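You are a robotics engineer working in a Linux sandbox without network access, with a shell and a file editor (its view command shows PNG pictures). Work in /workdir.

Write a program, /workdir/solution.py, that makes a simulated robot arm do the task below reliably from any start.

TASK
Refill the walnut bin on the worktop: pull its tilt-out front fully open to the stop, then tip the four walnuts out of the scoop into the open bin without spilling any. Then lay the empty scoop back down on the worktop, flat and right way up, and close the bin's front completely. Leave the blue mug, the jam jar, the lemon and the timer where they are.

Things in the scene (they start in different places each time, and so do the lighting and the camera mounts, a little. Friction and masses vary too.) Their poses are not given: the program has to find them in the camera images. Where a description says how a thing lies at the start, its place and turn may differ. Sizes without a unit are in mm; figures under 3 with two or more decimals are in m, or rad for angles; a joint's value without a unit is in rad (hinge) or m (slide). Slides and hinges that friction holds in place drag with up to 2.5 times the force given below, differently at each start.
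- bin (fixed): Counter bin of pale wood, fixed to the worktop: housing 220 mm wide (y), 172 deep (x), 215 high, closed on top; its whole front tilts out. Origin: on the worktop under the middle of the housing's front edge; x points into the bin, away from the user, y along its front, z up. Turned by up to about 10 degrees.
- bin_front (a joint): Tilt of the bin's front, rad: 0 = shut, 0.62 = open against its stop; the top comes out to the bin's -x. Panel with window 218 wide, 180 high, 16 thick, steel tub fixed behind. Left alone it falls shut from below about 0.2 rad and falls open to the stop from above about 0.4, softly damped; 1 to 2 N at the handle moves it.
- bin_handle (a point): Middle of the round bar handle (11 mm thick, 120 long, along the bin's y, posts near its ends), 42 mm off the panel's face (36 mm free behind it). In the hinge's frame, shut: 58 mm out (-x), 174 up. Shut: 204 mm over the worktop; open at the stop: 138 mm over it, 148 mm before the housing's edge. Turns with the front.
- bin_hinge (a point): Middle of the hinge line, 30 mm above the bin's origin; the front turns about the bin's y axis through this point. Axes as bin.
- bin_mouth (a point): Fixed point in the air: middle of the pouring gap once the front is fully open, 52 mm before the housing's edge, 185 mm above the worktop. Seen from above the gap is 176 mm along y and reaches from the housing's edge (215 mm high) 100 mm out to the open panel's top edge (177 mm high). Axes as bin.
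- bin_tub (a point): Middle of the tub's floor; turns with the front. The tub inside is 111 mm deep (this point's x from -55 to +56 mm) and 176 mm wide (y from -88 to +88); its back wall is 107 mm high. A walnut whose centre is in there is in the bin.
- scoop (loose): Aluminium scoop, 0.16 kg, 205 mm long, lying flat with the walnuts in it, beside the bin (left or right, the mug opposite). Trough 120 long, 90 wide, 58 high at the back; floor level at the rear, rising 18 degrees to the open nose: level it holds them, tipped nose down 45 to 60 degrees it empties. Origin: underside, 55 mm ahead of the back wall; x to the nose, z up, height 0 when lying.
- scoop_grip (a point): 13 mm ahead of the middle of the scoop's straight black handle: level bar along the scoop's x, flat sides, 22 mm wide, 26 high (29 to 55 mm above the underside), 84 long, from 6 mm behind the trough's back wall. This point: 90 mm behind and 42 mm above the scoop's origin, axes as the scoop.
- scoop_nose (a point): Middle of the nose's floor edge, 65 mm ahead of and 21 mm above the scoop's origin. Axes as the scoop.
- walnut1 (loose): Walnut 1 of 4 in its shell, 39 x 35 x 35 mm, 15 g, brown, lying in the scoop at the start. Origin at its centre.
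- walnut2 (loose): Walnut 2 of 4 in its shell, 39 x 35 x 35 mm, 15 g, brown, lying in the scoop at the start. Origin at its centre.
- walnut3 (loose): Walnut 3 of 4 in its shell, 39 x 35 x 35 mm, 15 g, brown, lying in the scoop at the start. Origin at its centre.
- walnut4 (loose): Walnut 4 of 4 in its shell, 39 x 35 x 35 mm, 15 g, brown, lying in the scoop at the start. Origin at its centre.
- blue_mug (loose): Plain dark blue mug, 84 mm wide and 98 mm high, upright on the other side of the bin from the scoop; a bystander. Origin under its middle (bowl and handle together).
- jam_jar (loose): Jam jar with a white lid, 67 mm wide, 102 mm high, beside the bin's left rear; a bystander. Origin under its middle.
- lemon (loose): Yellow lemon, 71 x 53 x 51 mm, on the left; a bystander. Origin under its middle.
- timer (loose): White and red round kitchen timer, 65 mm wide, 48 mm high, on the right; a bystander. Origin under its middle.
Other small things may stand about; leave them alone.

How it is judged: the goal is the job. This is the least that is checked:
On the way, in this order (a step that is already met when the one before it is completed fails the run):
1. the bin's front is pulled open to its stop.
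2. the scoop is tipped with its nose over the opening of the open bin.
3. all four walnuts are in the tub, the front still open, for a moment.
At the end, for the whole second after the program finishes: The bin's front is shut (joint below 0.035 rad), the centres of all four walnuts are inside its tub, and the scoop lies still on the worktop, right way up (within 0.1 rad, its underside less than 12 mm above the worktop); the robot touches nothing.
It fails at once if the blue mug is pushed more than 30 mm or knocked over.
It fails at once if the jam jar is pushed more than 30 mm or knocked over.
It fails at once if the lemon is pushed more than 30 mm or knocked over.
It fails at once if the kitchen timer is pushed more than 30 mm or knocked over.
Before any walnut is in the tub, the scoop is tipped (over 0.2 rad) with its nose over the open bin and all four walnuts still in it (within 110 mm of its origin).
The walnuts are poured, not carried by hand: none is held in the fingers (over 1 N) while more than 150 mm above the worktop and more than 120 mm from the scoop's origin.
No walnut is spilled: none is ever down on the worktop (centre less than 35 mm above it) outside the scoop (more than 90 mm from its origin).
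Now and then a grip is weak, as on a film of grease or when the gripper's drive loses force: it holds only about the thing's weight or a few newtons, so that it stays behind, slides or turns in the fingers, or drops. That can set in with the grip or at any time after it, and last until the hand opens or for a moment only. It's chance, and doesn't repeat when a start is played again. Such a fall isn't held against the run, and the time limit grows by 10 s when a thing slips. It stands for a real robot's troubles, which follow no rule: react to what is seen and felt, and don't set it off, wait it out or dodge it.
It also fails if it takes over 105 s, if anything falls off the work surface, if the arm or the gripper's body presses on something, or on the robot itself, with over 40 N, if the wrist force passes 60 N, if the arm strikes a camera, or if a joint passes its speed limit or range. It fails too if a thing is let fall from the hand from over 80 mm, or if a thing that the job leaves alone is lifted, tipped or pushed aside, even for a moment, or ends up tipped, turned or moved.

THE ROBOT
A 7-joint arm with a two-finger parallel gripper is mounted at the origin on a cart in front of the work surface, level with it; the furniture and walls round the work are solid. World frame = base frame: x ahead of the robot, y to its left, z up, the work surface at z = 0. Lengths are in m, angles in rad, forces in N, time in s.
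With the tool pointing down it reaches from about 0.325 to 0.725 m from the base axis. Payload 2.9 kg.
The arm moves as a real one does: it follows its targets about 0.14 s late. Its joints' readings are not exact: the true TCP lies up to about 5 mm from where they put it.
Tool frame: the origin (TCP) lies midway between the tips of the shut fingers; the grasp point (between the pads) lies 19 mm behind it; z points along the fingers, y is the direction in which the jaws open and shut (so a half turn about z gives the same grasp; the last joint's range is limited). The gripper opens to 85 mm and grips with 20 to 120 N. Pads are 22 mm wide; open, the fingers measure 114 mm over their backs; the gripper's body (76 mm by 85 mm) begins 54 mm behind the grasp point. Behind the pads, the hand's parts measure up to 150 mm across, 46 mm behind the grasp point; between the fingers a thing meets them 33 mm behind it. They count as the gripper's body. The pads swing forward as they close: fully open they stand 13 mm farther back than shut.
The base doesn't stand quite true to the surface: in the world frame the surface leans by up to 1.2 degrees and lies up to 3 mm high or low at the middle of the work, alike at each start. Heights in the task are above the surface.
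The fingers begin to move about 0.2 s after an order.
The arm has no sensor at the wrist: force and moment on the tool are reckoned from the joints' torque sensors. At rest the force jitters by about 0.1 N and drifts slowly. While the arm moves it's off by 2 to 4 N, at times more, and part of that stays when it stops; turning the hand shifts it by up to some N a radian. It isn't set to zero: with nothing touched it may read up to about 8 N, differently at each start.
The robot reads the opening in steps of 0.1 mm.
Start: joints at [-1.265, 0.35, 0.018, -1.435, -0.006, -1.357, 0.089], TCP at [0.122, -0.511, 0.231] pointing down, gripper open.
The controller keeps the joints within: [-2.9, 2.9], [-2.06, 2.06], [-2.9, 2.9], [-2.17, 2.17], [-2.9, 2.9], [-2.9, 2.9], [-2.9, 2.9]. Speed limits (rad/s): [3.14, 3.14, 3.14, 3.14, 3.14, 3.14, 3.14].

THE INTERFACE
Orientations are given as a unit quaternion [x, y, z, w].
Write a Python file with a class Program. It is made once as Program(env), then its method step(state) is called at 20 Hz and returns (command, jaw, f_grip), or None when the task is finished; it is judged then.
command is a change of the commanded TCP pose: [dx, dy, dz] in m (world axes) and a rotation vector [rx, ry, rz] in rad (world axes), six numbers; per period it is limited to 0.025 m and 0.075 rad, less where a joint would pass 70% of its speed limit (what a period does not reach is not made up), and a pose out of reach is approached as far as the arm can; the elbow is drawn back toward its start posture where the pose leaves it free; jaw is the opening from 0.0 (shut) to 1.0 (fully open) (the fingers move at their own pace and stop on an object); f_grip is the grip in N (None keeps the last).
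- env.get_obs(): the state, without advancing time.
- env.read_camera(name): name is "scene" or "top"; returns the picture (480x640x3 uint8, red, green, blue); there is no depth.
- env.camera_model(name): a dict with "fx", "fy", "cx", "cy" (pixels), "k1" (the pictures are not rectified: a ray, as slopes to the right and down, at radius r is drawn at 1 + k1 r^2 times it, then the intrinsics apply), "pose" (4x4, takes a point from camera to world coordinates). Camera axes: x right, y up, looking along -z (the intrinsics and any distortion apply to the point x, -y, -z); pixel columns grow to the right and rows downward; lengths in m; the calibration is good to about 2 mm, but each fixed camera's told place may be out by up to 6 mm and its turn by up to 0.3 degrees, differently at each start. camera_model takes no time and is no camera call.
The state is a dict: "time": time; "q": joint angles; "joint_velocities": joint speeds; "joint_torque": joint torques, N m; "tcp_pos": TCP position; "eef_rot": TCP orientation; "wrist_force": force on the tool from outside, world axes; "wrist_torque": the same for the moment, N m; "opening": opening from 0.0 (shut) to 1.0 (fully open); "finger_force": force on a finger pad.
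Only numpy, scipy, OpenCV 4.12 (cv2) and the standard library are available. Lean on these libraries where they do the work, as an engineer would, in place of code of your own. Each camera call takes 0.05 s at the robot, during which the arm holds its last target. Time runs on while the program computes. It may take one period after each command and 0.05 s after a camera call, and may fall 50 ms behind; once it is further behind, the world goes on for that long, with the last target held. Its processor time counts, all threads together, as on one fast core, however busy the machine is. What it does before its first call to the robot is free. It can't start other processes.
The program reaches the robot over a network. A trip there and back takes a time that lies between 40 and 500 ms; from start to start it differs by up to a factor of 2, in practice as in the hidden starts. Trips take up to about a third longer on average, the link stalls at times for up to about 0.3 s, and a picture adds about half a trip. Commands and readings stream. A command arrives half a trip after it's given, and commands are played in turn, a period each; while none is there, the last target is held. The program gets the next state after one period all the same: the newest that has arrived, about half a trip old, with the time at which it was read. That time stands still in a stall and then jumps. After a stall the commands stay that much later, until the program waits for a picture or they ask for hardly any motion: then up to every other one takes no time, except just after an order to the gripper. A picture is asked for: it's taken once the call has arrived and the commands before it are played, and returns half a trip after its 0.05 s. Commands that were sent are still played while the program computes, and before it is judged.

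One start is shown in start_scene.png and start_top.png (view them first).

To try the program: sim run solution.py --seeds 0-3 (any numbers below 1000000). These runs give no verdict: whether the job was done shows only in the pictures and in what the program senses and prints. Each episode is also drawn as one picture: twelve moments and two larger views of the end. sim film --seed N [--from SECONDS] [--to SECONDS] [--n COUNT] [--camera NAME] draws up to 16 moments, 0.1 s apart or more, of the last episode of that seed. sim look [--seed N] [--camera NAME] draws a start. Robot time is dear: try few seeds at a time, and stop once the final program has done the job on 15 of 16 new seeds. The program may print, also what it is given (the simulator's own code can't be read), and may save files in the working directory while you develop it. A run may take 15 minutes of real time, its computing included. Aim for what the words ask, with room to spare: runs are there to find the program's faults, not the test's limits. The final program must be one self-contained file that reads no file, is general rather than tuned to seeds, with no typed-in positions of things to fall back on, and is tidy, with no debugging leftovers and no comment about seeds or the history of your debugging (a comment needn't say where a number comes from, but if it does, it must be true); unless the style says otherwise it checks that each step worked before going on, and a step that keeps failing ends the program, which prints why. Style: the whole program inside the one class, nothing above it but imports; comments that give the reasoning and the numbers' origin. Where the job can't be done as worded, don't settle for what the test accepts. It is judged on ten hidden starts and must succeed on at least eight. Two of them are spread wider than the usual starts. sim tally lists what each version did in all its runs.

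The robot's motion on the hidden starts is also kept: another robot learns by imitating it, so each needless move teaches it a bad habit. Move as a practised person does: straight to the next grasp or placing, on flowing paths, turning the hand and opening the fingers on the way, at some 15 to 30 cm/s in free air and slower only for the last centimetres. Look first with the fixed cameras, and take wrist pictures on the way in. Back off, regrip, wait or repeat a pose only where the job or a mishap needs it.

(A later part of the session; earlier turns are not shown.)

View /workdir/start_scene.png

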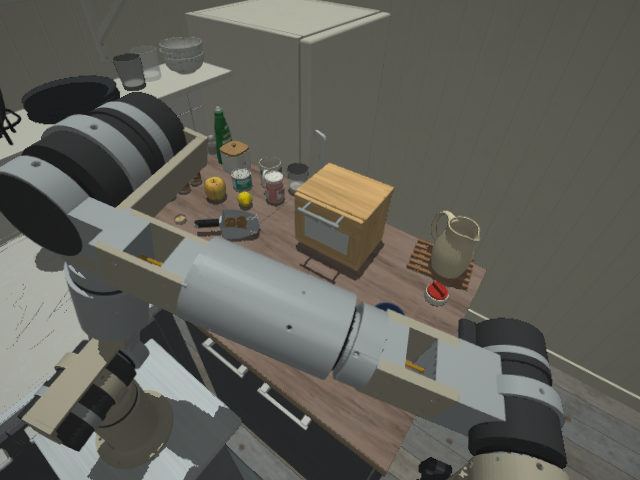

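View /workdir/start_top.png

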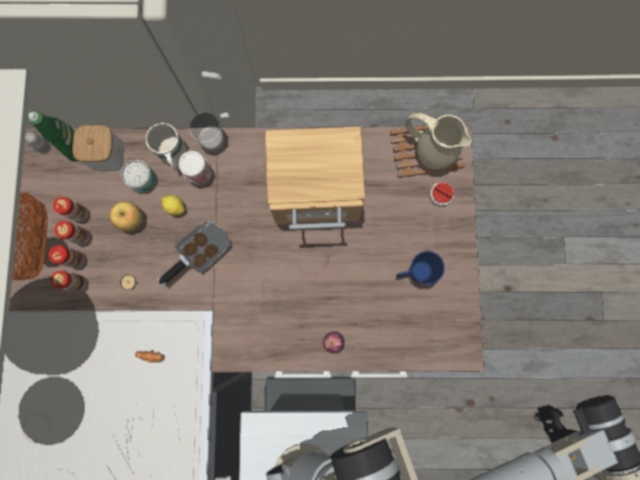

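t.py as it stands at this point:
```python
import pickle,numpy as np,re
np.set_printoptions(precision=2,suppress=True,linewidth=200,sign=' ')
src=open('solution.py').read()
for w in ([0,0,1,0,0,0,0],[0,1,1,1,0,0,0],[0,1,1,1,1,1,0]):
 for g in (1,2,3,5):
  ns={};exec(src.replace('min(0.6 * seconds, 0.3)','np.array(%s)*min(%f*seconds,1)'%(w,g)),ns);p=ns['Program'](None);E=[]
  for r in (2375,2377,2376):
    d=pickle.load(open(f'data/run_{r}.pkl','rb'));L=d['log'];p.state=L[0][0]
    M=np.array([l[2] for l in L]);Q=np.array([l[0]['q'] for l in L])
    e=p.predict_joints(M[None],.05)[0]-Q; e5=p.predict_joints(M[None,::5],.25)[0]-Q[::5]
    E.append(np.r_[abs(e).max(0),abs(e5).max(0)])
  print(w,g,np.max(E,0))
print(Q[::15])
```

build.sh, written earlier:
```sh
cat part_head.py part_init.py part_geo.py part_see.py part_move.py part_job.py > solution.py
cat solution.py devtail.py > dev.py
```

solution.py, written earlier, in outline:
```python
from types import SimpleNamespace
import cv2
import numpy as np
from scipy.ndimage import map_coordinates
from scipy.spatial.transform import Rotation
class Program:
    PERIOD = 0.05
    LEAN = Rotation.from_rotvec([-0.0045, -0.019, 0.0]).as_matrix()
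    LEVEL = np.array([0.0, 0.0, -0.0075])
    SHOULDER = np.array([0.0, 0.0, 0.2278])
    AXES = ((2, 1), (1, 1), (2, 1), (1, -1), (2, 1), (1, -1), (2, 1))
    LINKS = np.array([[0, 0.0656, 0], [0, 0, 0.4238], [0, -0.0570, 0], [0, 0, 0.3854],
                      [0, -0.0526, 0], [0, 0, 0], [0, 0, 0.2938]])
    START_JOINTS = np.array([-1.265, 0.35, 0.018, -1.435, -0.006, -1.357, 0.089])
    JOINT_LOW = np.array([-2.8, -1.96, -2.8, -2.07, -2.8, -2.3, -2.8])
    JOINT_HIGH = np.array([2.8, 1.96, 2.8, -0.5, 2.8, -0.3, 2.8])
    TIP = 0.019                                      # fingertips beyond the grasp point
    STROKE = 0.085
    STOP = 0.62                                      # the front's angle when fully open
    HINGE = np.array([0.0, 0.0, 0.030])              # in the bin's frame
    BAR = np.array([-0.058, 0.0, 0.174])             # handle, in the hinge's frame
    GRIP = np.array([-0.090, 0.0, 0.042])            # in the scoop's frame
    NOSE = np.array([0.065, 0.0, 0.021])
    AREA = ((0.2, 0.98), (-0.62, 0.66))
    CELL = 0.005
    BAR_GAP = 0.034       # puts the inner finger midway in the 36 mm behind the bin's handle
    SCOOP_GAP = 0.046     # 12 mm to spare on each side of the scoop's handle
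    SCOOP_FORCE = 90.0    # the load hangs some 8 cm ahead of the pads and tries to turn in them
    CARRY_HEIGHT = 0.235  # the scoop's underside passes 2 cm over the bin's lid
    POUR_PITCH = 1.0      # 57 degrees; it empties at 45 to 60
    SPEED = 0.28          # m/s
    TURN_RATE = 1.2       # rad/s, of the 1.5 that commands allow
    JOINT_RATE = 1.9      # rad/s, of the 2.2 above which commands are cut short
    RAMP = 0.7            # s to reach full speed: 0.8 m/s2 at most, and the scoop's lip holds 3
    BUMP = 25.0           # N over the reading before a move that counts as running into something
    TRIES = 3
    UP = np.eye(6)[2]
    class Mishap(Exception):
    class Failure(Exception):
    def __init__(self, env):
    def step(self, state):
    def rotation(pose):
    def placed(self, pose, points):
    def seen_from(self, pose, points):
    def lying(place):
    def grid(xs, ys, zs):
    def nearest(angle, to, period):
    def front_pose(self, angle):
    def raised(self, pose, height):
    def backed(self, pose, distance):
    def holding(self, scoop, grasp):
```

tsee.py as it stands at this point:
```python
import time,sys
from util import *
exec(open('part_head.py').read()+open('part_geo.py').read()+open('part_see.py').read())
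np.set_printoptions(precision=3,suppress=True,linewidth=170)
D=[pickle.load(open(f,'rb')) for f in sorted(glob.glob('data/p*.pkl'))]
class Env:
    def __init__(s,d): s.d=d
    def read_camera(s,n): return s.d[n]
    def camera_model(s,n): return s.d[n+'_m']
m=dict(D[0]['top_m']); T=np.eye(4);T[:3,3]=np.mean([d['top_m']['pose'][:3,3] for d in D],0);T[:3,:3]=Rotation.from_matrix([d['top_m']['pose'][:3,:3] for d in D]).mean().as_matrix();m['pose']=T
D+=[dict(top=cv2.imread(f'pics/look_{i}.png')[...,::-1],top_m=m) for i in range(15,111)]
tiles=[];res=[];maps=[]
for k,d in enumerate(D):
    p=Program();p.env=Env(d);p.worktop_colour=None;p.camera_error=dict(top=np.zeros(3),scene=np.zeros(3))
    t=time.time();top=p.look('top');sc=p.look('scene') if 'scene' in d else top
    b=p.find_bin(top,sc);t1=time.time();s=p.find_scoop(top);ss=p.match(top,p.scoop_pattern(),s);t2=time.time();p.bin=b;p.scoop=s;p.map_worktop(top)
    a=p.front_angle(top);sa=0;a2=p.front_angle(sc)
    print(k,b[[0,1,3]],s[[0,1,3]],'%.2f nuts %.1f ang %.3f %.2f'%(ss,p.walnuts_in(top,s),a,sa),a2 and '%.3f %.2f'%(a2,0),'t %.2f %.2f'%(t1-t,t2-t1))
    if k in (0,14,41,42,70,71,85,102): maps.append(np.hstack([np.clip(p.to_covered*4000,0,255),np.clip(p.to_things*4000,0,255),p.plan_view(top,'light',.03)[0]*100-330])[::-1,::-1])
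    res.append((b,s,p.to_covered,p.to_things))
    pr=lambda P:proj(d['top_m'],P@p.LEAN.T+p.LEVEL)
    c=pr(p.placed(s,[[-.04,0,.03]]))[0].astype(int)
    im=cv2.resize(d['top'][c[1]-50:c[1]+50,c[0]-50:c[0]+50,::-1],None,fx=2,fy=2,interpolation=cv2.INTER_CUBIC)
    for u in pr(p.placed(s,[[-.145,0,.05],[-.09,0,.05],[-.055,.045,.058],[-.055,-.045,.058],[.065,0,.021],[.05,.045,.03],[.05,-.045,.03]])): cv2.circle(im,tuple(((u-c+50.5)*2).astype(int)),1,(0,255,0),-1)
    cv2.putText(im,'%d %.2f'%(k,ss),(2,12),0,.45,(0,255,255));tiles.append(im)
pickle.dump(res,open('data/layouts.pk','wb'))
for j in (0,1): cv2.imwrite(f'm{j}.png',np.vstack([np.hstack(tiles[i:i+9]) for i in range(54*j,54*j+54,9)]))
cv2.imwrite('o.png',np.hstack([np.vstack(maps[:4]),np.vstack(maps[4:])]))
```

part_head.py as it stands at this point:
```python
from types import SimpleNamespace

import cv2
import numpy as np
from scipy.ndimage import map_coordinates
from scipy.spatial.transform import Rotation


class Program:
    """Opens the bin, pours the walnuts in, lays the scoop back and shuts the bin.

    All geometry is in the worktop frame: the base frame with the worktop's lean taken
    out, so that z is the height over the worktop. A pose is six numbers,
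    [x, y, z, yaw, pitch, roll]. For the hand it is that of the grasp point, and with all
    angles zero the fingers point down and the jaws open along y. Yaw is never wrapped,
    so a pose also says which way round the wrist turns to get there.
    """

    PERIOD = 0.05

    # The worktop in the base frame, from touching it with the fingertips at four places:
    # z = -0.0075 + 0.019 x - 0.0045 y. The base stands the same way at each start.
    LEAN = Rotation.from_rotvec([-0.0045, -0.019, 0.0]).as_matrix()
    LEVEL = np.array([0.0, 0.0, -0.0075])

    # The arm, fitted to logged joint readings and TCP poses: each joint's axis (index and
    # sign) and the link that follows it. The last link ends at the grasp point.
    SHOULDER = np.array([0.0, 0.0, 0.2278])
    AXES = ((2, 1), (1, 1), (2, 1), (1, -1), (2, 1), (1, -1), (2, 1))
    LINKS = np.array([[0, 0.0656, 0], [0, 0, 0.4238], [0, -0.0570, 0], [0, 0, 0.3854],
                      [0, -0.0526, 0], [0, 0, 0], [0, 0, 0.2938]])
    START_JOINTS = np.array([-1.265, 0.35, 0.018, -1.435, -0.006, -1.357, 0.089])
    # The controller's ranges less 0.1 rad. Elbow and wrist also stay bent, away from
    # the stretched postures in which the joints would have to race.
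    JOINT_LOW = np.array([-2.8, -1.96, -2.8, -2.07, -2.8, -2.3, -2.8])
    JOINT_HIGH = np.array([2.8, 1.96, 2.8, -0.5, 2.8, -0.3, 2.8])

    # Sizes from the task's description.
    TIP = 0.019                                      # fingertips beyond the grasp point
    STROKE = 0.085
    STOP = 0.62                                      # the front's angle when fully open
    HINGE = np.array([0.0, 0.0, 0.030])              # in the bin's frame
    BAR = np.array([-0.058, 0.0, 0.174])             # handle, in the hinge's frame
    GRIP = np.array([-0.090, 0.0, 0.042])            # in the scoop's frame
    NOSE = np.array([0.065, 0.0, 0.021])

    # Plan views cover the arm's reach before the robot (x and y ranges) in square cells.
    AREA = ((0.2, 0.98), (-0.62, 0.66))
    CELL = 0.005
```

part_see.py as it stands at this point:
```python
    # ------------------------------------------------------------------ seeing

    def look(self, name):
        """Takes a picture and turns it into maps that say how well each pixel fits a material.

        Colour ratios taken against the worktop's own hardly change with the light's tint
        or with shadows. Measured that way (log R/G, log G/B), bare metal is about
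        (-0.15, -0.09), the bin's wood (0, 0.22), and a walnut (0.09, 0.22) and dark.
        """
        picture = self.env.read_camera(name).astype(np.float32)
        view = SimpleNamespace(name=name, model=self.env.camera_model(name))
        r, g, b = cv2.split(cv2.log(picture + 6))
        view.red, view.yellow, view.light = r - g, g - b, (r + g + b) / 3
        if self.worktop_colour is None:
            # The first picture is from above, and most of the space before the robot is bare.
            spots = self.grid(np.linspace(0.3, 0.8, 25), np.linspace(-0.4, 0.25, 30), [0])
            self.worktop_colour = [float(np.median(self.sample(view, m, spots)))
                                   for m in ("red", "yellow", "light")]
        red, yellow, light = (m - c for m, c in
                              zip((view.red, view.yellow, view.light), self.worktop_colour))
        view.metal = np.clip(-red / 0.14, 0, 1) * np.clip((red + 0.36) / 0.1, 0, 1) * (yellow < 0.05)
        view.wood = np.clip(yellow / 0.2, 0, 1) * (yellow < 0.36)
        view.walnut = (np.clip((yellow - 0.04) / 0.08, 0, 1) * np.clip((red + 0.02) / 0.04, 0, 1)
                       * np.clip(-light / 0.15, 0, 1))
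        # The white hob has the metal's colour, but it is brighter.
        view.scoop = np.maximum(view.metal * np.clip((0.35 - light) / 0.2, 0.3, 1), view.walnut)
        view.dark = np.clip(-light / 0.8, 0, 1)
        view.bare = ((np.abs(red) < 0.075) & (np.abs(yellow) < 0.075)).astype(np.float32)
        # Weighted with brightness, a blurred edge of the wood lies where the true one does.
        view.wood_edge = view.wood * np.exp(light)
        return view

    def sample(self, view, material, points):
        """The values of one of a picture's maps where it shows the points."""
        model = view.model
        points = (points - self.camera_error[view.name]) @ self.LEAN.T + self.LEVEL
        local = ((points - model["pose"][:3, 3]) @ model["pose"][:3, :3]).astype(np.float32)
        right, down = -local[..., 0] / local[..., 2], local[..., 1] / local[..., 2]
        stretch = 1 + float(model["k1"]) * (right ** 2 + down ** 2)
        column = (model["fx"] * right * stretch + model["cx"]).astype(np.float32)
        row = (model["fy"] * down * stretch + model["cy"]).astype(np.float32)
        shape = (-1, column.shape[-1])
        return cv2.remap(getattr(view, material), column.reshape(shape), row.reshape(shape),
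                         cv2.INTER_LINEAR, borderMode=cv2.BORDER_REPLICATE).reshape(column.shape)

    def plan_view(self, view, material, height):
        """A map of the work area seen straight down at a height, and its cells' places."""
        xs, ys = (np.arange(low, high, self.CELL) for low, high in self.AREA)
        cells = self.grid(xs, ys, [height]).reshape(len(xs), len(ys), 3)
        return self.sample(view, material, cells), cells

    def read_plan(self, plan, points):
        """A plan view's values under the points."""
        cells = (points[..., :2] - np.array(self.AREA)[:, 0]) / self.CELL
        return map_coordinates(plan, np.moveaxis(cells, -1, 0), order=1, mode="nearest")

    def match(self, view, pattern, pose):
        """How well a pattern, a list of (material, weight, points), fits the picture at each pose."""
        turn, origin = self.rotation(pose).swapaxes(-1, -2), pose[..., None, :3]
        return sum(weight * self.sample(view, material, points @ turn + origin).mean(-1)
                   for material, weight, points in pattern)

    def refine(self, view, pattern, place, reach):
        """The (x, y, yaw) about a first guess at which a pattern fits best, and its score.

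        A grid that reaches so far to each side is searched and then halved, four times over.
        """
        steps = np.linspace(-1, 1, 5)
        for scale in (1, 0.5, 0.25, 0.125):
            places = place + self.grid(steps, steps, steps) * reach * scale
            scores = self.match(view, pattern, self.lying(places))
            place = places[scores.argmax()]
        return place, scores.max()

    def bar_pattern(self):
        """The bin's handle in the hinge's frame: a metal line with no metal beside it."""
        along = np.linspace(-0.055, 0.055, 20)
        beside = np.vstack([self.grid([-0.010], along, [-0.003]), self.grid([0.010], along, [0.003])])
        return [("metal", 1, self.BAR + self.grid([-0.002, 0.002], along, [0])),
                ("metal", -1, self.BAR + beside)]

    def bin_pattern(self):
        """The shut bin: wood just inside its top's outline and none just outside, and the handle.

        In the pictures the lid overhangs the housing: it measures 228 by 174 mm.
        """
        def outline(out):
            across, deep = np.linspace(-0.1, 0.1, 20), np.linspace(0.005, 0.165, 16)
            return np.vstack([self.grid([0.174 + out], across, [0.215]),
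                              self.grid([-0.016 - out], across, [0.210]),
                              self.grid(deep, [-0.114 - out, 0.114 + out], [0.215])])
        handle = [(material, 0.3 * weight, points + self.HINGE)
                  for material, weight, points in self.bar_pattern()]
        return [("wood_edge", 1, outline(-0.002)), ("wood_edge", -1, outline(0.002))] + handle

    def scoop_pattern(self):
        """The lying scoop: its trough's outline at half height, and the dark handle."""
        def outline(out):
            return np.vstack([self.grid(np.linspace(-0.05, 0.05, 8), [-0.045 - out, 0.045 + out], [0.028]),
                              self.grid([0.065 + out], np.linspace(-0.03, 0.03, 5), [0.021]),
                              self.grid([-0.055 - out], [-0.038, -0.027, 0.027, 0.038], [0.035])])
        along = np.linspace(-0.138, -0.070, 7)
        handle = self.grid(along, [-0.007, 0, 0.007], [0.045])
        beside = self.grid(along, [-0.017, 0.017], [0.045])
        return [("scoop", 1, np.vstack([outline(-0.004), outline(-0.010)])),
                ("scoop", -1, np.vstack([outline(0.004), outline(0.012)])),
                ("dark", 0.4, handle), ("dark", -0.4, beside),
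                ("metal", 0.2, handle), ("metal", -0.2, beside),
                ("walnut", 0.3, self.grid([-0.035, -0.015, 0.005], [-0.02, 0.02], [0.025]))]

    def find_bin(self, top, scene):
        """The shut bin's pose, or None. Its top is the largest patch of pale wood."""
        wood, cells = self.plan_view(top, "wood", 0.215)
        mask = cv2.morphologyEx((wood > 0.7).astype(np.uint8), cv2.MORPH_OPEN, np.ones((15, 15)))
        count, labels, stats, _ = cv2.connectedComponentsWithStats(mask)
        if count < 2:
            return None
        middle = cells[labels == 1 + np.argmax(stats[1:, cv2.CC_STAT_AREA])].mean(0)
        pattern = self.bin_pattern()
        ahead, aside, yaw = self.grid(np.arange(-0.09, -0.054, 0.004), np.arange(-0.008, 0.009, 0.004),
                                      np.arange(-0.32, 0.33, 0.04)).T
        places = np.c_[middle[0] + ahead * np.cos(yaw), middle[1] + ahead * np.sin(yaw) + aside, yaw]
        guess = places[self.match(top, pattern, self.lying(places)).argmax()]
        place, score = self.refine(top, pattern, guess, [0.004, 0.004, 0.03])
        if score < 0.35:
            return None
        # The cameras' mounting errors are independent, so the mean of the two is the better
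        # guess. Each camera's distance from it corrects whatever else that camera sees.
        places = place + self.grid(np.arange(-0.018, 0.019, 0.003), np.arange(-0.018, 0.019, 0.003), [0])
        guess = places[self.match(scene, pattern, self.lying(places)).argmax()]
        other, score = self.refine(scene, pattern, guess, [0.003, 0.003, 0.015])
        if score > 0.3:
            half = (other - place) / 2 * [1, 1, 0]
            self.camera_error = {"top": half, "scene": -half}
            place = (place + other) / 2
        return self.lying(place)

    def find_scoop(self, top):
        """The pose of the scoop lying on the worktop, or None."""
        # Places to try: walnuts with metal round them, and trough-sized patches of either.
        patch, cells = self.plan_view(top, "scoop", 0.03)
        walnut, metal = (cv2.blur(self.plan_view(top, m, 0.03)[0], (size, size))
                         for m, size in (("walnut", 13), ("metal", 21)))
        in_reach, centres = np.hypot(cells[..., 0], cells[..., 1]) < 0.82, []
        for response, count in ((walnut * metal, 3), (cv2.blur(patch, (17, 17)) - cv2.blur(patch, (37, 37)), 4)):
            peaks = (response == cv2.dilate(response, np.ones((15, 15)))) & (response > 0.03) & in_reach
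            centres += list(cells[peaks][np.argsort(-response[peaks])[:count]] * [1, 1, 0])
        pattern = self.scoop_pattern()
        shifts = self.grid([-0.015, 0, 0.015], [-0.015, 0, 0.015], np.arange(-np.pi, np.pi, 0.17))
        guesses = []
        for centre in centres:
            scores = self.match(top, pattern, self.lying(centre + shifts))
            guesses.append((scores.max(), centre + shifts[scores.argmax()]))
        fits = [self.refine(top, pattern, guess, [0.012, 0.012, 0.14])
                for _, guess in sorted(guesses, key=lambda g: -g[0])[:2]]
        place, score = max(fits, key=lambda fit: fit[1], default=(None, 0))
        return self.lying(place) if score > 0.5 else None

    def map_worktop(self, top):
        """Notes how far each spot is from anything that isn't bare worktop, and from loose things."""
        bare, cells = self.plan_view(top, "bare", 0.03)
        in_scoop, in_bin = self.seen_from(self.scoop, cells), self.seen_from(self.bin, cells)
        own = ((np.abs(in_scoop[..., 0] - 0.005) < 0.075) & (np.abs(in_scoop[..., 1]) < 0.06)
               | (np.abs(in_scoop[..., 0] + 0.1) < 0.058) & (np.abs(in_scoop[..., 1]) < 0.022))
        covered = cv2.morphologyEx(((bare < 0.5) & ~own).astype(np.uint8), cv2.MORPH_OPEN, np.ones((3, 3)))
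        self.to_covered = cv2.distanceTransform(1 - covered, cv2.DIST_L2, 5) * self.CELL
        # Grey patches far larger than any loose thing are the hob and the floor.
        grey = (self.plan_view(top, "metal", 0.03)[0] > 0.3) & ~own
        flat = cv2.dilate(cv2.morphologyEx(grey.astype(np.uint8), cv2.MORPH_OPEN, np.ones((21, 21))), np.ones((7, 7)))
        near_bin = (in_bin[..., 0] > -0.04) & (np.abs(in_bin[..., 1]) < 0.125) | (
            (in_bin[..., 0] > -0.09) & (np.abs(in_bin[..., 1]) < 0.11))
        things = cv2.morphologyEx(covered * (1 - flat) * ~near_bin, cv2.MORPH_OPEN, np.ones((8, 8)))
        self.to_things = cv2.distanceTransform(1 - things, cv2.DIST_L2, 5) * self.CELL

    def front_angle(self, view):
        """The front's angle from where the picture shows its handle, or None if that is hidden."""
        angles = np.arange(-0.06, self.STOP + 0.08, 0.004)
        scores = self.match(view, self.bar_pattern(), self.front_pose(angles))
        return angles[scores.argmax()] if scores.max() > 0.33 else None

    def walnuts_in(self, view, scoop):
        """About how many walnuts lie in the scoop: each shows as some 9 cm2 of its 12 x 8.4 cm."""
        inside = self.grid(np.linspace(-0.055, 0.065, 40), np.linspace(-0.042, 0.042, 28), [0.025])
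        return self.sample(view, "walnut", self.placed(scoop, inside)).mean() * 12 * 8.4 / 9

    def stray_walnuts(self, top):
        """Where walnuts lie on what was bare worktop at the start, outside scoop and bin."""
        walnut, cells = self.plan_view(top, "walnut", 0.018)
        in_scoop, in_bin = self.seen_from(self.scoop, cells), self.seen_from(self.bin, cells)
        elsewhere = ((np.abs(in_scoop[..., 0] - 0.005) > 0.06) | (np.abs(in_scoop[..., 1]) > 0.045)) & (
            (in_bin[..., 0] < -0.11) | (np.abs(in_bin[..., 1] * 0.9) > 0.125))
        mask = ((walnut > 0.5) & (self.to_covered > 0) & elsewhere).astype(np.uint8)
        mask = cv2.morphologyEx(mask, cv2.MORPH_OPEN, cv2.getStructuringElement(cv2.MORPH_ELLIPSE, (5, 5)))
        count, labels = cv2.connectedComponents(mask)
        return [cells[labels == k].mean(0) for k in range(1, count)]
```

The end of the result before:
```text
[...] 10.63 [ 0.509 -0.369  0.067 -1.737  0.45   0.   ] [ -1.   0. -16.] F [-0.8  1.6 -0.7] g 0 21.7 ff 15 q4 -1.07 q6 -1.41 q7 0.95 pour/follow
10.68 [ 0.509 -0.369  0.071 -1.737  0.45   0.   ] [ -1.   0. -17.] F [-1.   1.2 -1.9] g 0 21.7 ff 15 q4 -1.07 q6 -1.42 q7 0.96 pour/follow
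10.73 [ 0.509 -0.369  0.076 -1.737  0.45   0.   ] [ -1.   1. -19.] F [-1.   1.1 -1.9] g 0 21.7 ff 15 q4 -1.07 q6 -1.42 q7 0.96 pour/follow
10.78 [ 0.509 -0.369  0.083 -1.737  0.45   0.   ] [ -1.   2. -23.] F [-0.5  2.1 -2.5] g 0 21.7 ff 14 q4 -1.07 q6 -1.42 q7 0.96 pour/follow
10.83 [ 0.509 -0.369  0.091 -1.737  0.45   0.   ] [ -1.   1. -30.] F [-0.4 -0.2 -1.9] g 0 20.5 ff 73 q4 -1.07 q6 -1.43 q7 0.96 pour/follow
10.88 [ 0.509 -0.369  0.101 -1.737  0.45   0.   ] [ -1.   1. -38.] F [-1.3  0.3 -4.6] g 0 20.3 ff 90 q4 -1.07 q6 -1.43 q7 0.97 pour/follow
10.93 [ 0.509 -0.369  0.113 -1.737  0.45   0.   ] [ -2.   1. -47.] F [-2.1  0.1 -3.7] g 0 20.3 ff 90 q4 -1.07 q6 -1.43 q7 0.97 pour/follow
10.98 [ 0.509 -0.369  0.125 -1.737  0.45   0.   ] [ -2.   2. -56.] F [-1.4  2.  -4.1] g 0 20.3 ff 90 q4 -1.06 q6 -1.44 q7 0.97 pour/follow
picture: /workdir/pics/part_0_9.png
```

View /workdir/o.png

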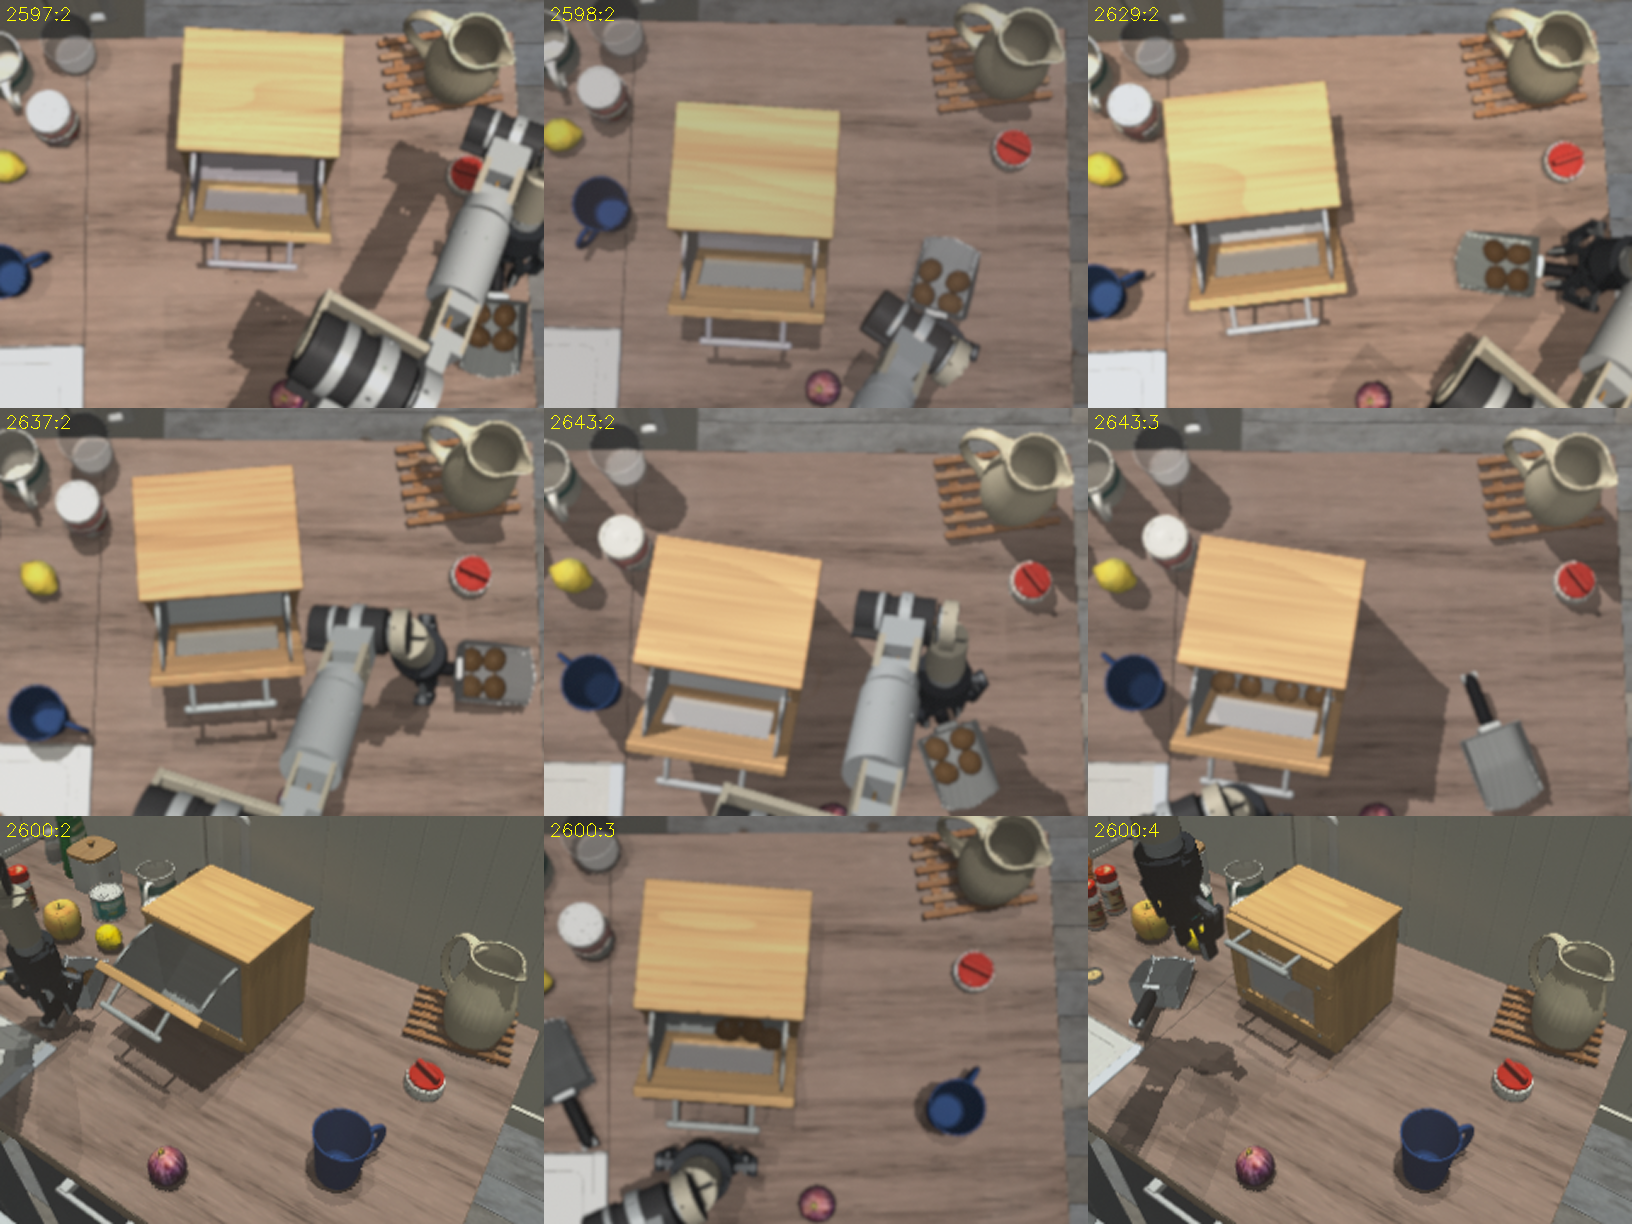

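```bash
cd /workdir; cat > t.py <<'E'
import pickle,numpy as np,glob,sys
from solution import Program
np.set_printoptions(precision=1,suppress=True,linewidth=200,sign=' ')
for f in sorted(glob.glob('data/run_*.pkl'))[int(sys.argv[1]):]:
    d=pickle.load(open(f,'rb'));p=Program(None);p.bin=d['bin'];L=d['log']
    bar=p.placed(p.front_pose(.62),[p.BAR])[0]
    o=[l for l in L if l[4].startswith('open_front') and l[3]<.012]
    c=[(round(l[0]['opening']*85),round(l[0]['finger_force'],1),round(l[0]['wrist_force'][0]-o[0][0]['wrist_force'][0],1)) for l in o if .0105<l[0]['opening']*.085<.033]
    S=[l for l in L if l[4].startswith('shut_front') or l[4].startswith('push')]
    out=''
    for i,l in enumerate(S):
        if l[0]['finger_force']>.3 and i>10:
            out=' '.join(str(p.seen_from(m[2],bar)[[0,2]]*1e3)+'%.1f'%m[0]['finger_force'] for m in S[i-1:i+1]);break
    print(f[-8:-4],d['bin'][:2]*1e3,d['err']['top'][:2]*1e3,'bar in hand at contact',out,c)
E
python3 t.py 0
```

View /workdir/pics/part_0_9.png

```text
2375 [626.7 -13.1] [-4.1 -2.2] bar in hand at contact [-15.7  -7.5]0.0 [-12.   -9.3]2.2 [(33, 0.0, np.float64(0.4)), (26, 0.0, np.float64(1.3)), (18, 0.0, np.float64(1.1)), (11, 1.6, np.float64(0.5))]
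2376 [ 572.6   58.1] [-3.   0.4] bar in hand at contact [12.1 -7.9]0.0 [  8.5 -11.2]1.7 [(33, 0.0, np.float64(-0.7)), (26, 0.0, np.float64(0.0)), (18, 0.0, np.float64(-0.1)), (11, 1.5, np.float64(4.1))]
2377 [569.5 -27.9] [ 0.8 -6.1] bar in hand at contact [13.2 -7.4]0.0 [  9.2 -10.7]1.6 [(27, 0.0, np.float64(-0.6)), (19, 0.0, np.float64(1.5)), (12, 1.0, np.float64(3.1))]
2378 [ 540.7 -125.5] [-6.9 -0.3] bar in hand at contact  [(30, 0.0, np.float64(0.5)), (23, 0.0, np.float64(0.2)), (16, 0.5, np.float64(0.0))]
2597 [656.1 -37.8] [-0.6 -1.5] bar in hand at contact [13.6 -9.3]0.0 [  8.9 -12.2]1.2 [(33, 0.0, np.float64(-0.7)), (26, 0.0, np.float64(0.4)), (18, 0.0, np.float64(0.8)), (11, 1.7, np.float64(1.9))]
2598 [ 535.    30.2] [ 0.4  1.6] bar in hand at contact [14.3 -6.1]0.1 [ 10.9 -10.6]1.2 [(30, 0.0, np.float64(-0.0)), (23, 0.0, np.float64(-0.2)), (16, 0.0, np.float64(0.5))]
2599 [ 603.6   97.8] [-0.8 -1.3] bar in hand at contact [  7.9 -12.1]0.0 [  3.7 -15.4]1.1 [(33, 0.0, np.float64(0.4)), (26, 2.8, np.float64(-1.4)), (18, 0.5, np.float64(0.7)), (11, 1.0, np.float64(0.6))]
2600 [ 580.2   54.7] [-4.8 -2.6] bar in hand at contact [13.6 -7.7]0.0 [  9.3 -11.5]0.7 [(32, 0.0, np.float64(-0.9)), (24, 0.0, np.float64(0.5)), (17, 0.5, np.float64(-0.1))]
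2629 [ 578.6   76.8] [ 1.2 -0.1] bar in hand at contact [17.9 -3.6]0.0 [13.9 -7.4]0.5 [(32, 0.0, np.float64(0.5)), (24, 0.0, np.float64(1.0)), (17, 0.0, np.float64(-0.4))]
2637 [ 606.8   33.3] [-5.3 -0.7] bar in hand at contact  [(28, 0.0, np.float64(-0.1)), (21, 0.0, np.float64(0.1)), (13, 0.0, np.float64(-0.2))]
2640 [585.4 -91.4] [ 0.8 -0.5] bar in hand at contact [18.2 -4.3]0.0 [13.8 -7.9]3.1 [(32, 0.0, np.float64(-0.1)), (24, 0.0, np.float64(0.3)), (17, 0.0, np.float64(0.8))]
2643 [ 506.9   78.3] [-1.9 -3.2] bar in hand at contact  [(29, 0.0, np.float64(1.5)), (22, 0.9, np.float64(2.6)), (15, 1.0, np.float64(1.9))]
```

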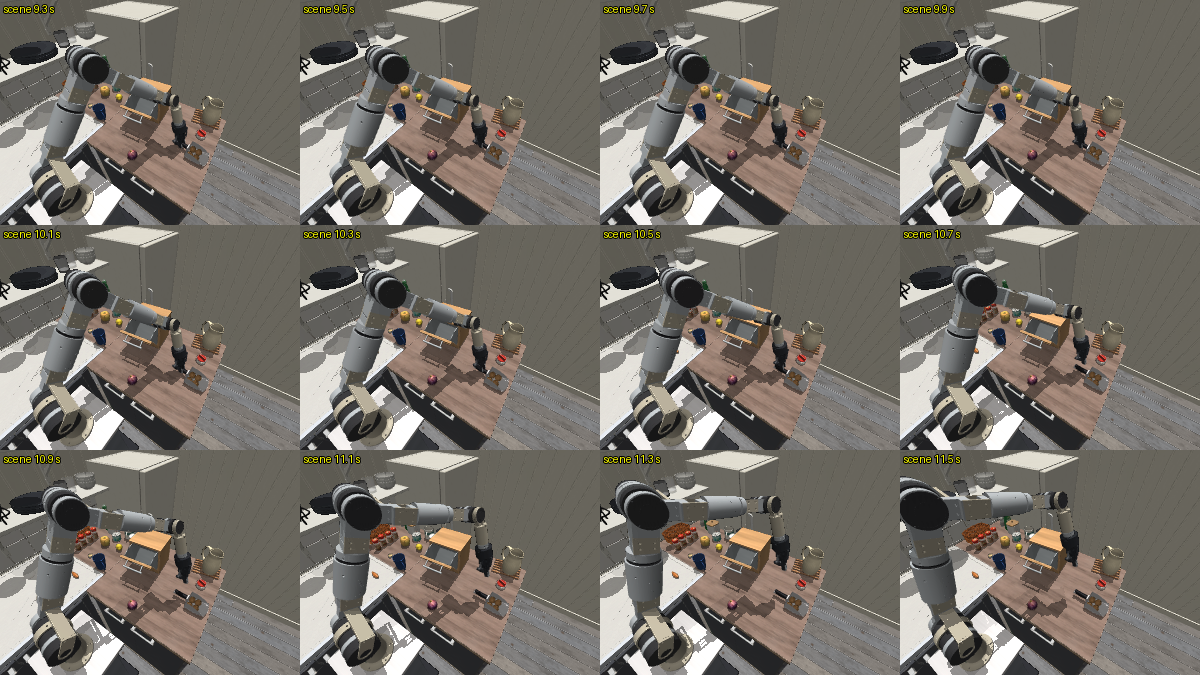

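```bash
cd /workdir; python3 - <<'E'
s=open('part_head.py').read()
s=s.replace('''    LEVEL = np.array([0.0, 0.0, -0.0075])
''','''    LEVEL = np.array([0.0, 0.0, -0.0075])
    # The touches include the joint readings' error. The two cameras agree about the bin,
    # on average, with the worktop 3.5 mm lower than that.
    LEVEL_SEEN = LEVEL - [0.0, 0.0, 0.0035]
''')
open('part_head.py','w').write(s)
s=open('part_see.py').read()
s=s.replace("@ self.LEAN.T + self.LEVEL\n","@ self.LEAN.T + self.LEVEL_SEEN\n")
s=s.replace('''        # Weighted with brightness, a blurred edge of the wood lies where the true one does.
        view.wood_edge = view.wood * np.exp(light)
''','''        # Weighted with brightness, a blurred edge lies where the true one does.
        brightness = np.exp(light)
        view.lit_wood, view.lit_metal = view.wood * brightness, view.metal * brightness
''').replace("wood_edge","lit_wood")
a=s.index("    def bar_pattern");b=s.index("    def bin_pattern")
s=s[:a]+'''    def bar_line(self, aside):
        """Points along the bin's handle in the hinge's frame, or along a line beside it."""
        return self.BAR + self.grid([aside], np.linspace(-0.055, 0.055, 20), [0.3 * aside])

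'''+s[b:]
a=s.index("        handle = [(material, 0.3");b=s.index("    def scoop_pattern")
s=s[:a]+'''        beside = np.vstack([self.bar_line(-0.01), self.bar_line(0.01)])
        return [("lit_wood", 1, outline(-0.002)), ("lit_wood", -1, outline(0.002)),
                ("lit_metal", 0.25, self.HINGE + self.bar_line(0)), ("lit_metal", -0.25, self.HINGE + beside)]

'''+s[b:]
a=s.index("    def front_angle");b=s.index("    def walnuts_in")
s=s[:a]+'''    def front_angle(self, view):
        """The front's angle from where the picture shows its handle, or None if that is hidden.

        The handle is a bright metal line with the panel's wooden top edge in its place behind
        it. The open front's window can pass for a shut handle, so the outermost match counts.
        """
        angles = np.arange(-0.06, self.STOP + 0.06, 0.004)
        poses = self.front_pose(angles)
        bar, outer, inner = (self.match(view, [("lit_metal", 1, self.bar_line(aside))], poses)
                             for aside in (0, -0.01, 0.01))
        edge = self.match(view, [("wood", 1, self.grid([-0.008], np.linspace(-0.1, 0.1, 20), [0.18]))], poses)
        scores = (bar - np.maximum(outer, inner)) * edge
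        self.dbg = scores
        if scores.max() < 0.2:
            return None
        peak = np.abs(angles - angles[scores >= 0.2].max()) < 0.07
        return np.average(angles[peak], weights=np.maximum(scores[peak] - scores[peak].max() / 2, 0))

'''+s[b:]
open('part_see.py','w').write(s)
E
sh build.sh; cat > tfront.py <<'E'
import pickle,numpy as np,glob,cv2
from solution import Program
class Env:
    def read_camera(s,n): return s.p['im']
    def camera_model(s,n): return s.p['m']
for f in sorted(glob.glob('data/run_*.pkl')):
    d=pickle.load(open(f,'rb'));e=Env();p=Program(e);V=[]
    for e.p in d['pics']: V.append(p.look(e.p['n']))
    p.bin=p.find_bin(V[0],V[1]);o=[]
    for v in V:
        a=p.front_angle(v);s=p.dbg;an=np.arange(-0.06,.68,.004)[:len(s)]
        o.append('%s %s %.2f/%.2f'%(v.name[0],a and '%.3f'%a,s.max() if a is None else s[abs(an-a)<.03].max(),s[an>(a or 0)+.06].max(initial=0)))
    print(f[-8:-4],((p.bin-d['bin'])[:2]*1e3).round(1),(p.camera_error['top'][:2]*1e3).round(1),' | '.join(o))
E
python3 tfront.py
cat > t.py <<'E'
exec(open('tsee.py').read().split('tiles=[]')[0]);o=[]
for k in (41,59,24):
  p=Program();p.env=Env(D[k]);p.worktop_colour=None;p.camera_error=dict(top=np.zeros(3),scene=np.zeros(3));v=p.look('top')
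  o.append(np.hstack([getattr(v,m)[230:380,100:250]*255 for m in ('metal','walnut','scoop','dark')]+[(v.light-p.worktop_colour[2])[230:380,100:250]*200+128]))
  print(p.worktop_colour,p.find_scoop(v))
cv2.imwrite('o.png',cv2.resize(np.vstack(o).clip(0,255).astype(np.uint8),None,fx=2,fy=2))
E
python3 t.py
```

View /workdir/o.png

```text
2375 [3.  1.4] [-2.3 -0.7] t -0.003 1.18/0.00 | s -0.017 0.73/0.00 | s 0.610 1.01/0.00 | t 0.624 0.85/0.00 | s -0.017 0.81/0.01
2376 [2.5 1.9] [-1.4  2.1] t -0.001 1.09/0.00 | s -0.017 0.71/0.07 | s 0.605 0.96/0.00 | t 0.623 0.84/0.00 | s -0.017 0.71/0.00
2377 [2.9 1.9] [ 2.8 -4.2] t -0.006 1.04/0.00 | s -0.013 0.52/0.00 | s 0.610 0.96/0.00 | t 0.615 0.70/0.00 | s -0.018 0.29/0.03 | t -0.006 1.04/0.00
2378 [2.6 1.3] [-5.1  1.3] t -0.000 1.13/0.00 | s -0.013 0.82/0.00 | s 0.606 1.22/0.00 | t 0.626 0.84/0.00 | s 0.606 1.06/0.00
2597 [3.  1.3] [ 1.2 -0.2] t -0.012 1.18/0.00 | s -0.017 0.69/0.01 | t 0.607 1.05/0.00 | t 0.607 1.04/0.00 | s -0.017 0.57/0.01 | t -0.012 1.17/0.00
2598 [2.4 1.1] [2.  2.4] t -0.001 1.01/0.00 | s -0.007 0.81/0.02 | t 0.622 0.74/0.00 | t 0.628 0.31/0.00 | s -0.007 0.87/0.03 | t -0.001 1.01/0.00
2599 [2.5 1.7] [0.8 0.2] t -0.008 1.15/0.00 | s -0.013 0.67/0.01 | s 0.612 0.96/0.00 | t 0.613 0.92/0.00
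2600 [2.4 1.5] [-3.2 -1.3] t -0.002 1.09/0.00 | s -0.019 0.91/0.00 | s 0.603 1.15/0.00 | t 0.618 0.76/0.00 | s -0.019 0.98/0.00 | t -0.002 1.10/0.00
2629 [3.  1.7] [3.3 1.2] t -0.004 1.23/0.00 | s -0.006 0.72/0.00 | t 0.622 0.87/0.00 | t 0.623 0.85/0.00 | s -0.006 0.61/0.01 | t -0.004 1.24/0.00
2637 [2.9 1.7] [-3.6  0.9] t -0.005 1.20/0.01 | s -0.012 0.82/0.03 | t 0.617 0.77/0.00
2640 [2.8 0.8] [2.5 0.6] t -0.003 1.17/0.00 | s -0.007 0.49/-0.00 | s 0.620 0.88/0.00 | t 0.618 0.85/0.00 | s -0.007 0.48/0.01 | t -0.003 1.15/0.00
2643 [2.3 2. ] [-0.5 -1.5] t -0.005 1.21/0.00 | s -0.019 0.71/0.00 | t 0.619 0.64/0.00 | t 0.617 0.43/0.00 | s 0.603 0.95/0.00 | t None 0.10/0.10
[0.14302018284797668, 0.09278000891208649, 4.89239501953125] [0.389 0.364 0.    0.358 0.    0.   ]
[0.15737804770469666, 0.10308241844177246, 4.833890914916992] [0.425 0.285 0.    0.812 0.    0.   ]
[0.1577775478363037, 0.10416513681411743, 4.878964424133301] [0.504 0.317 0.    0.385 0.    0.   ]
```

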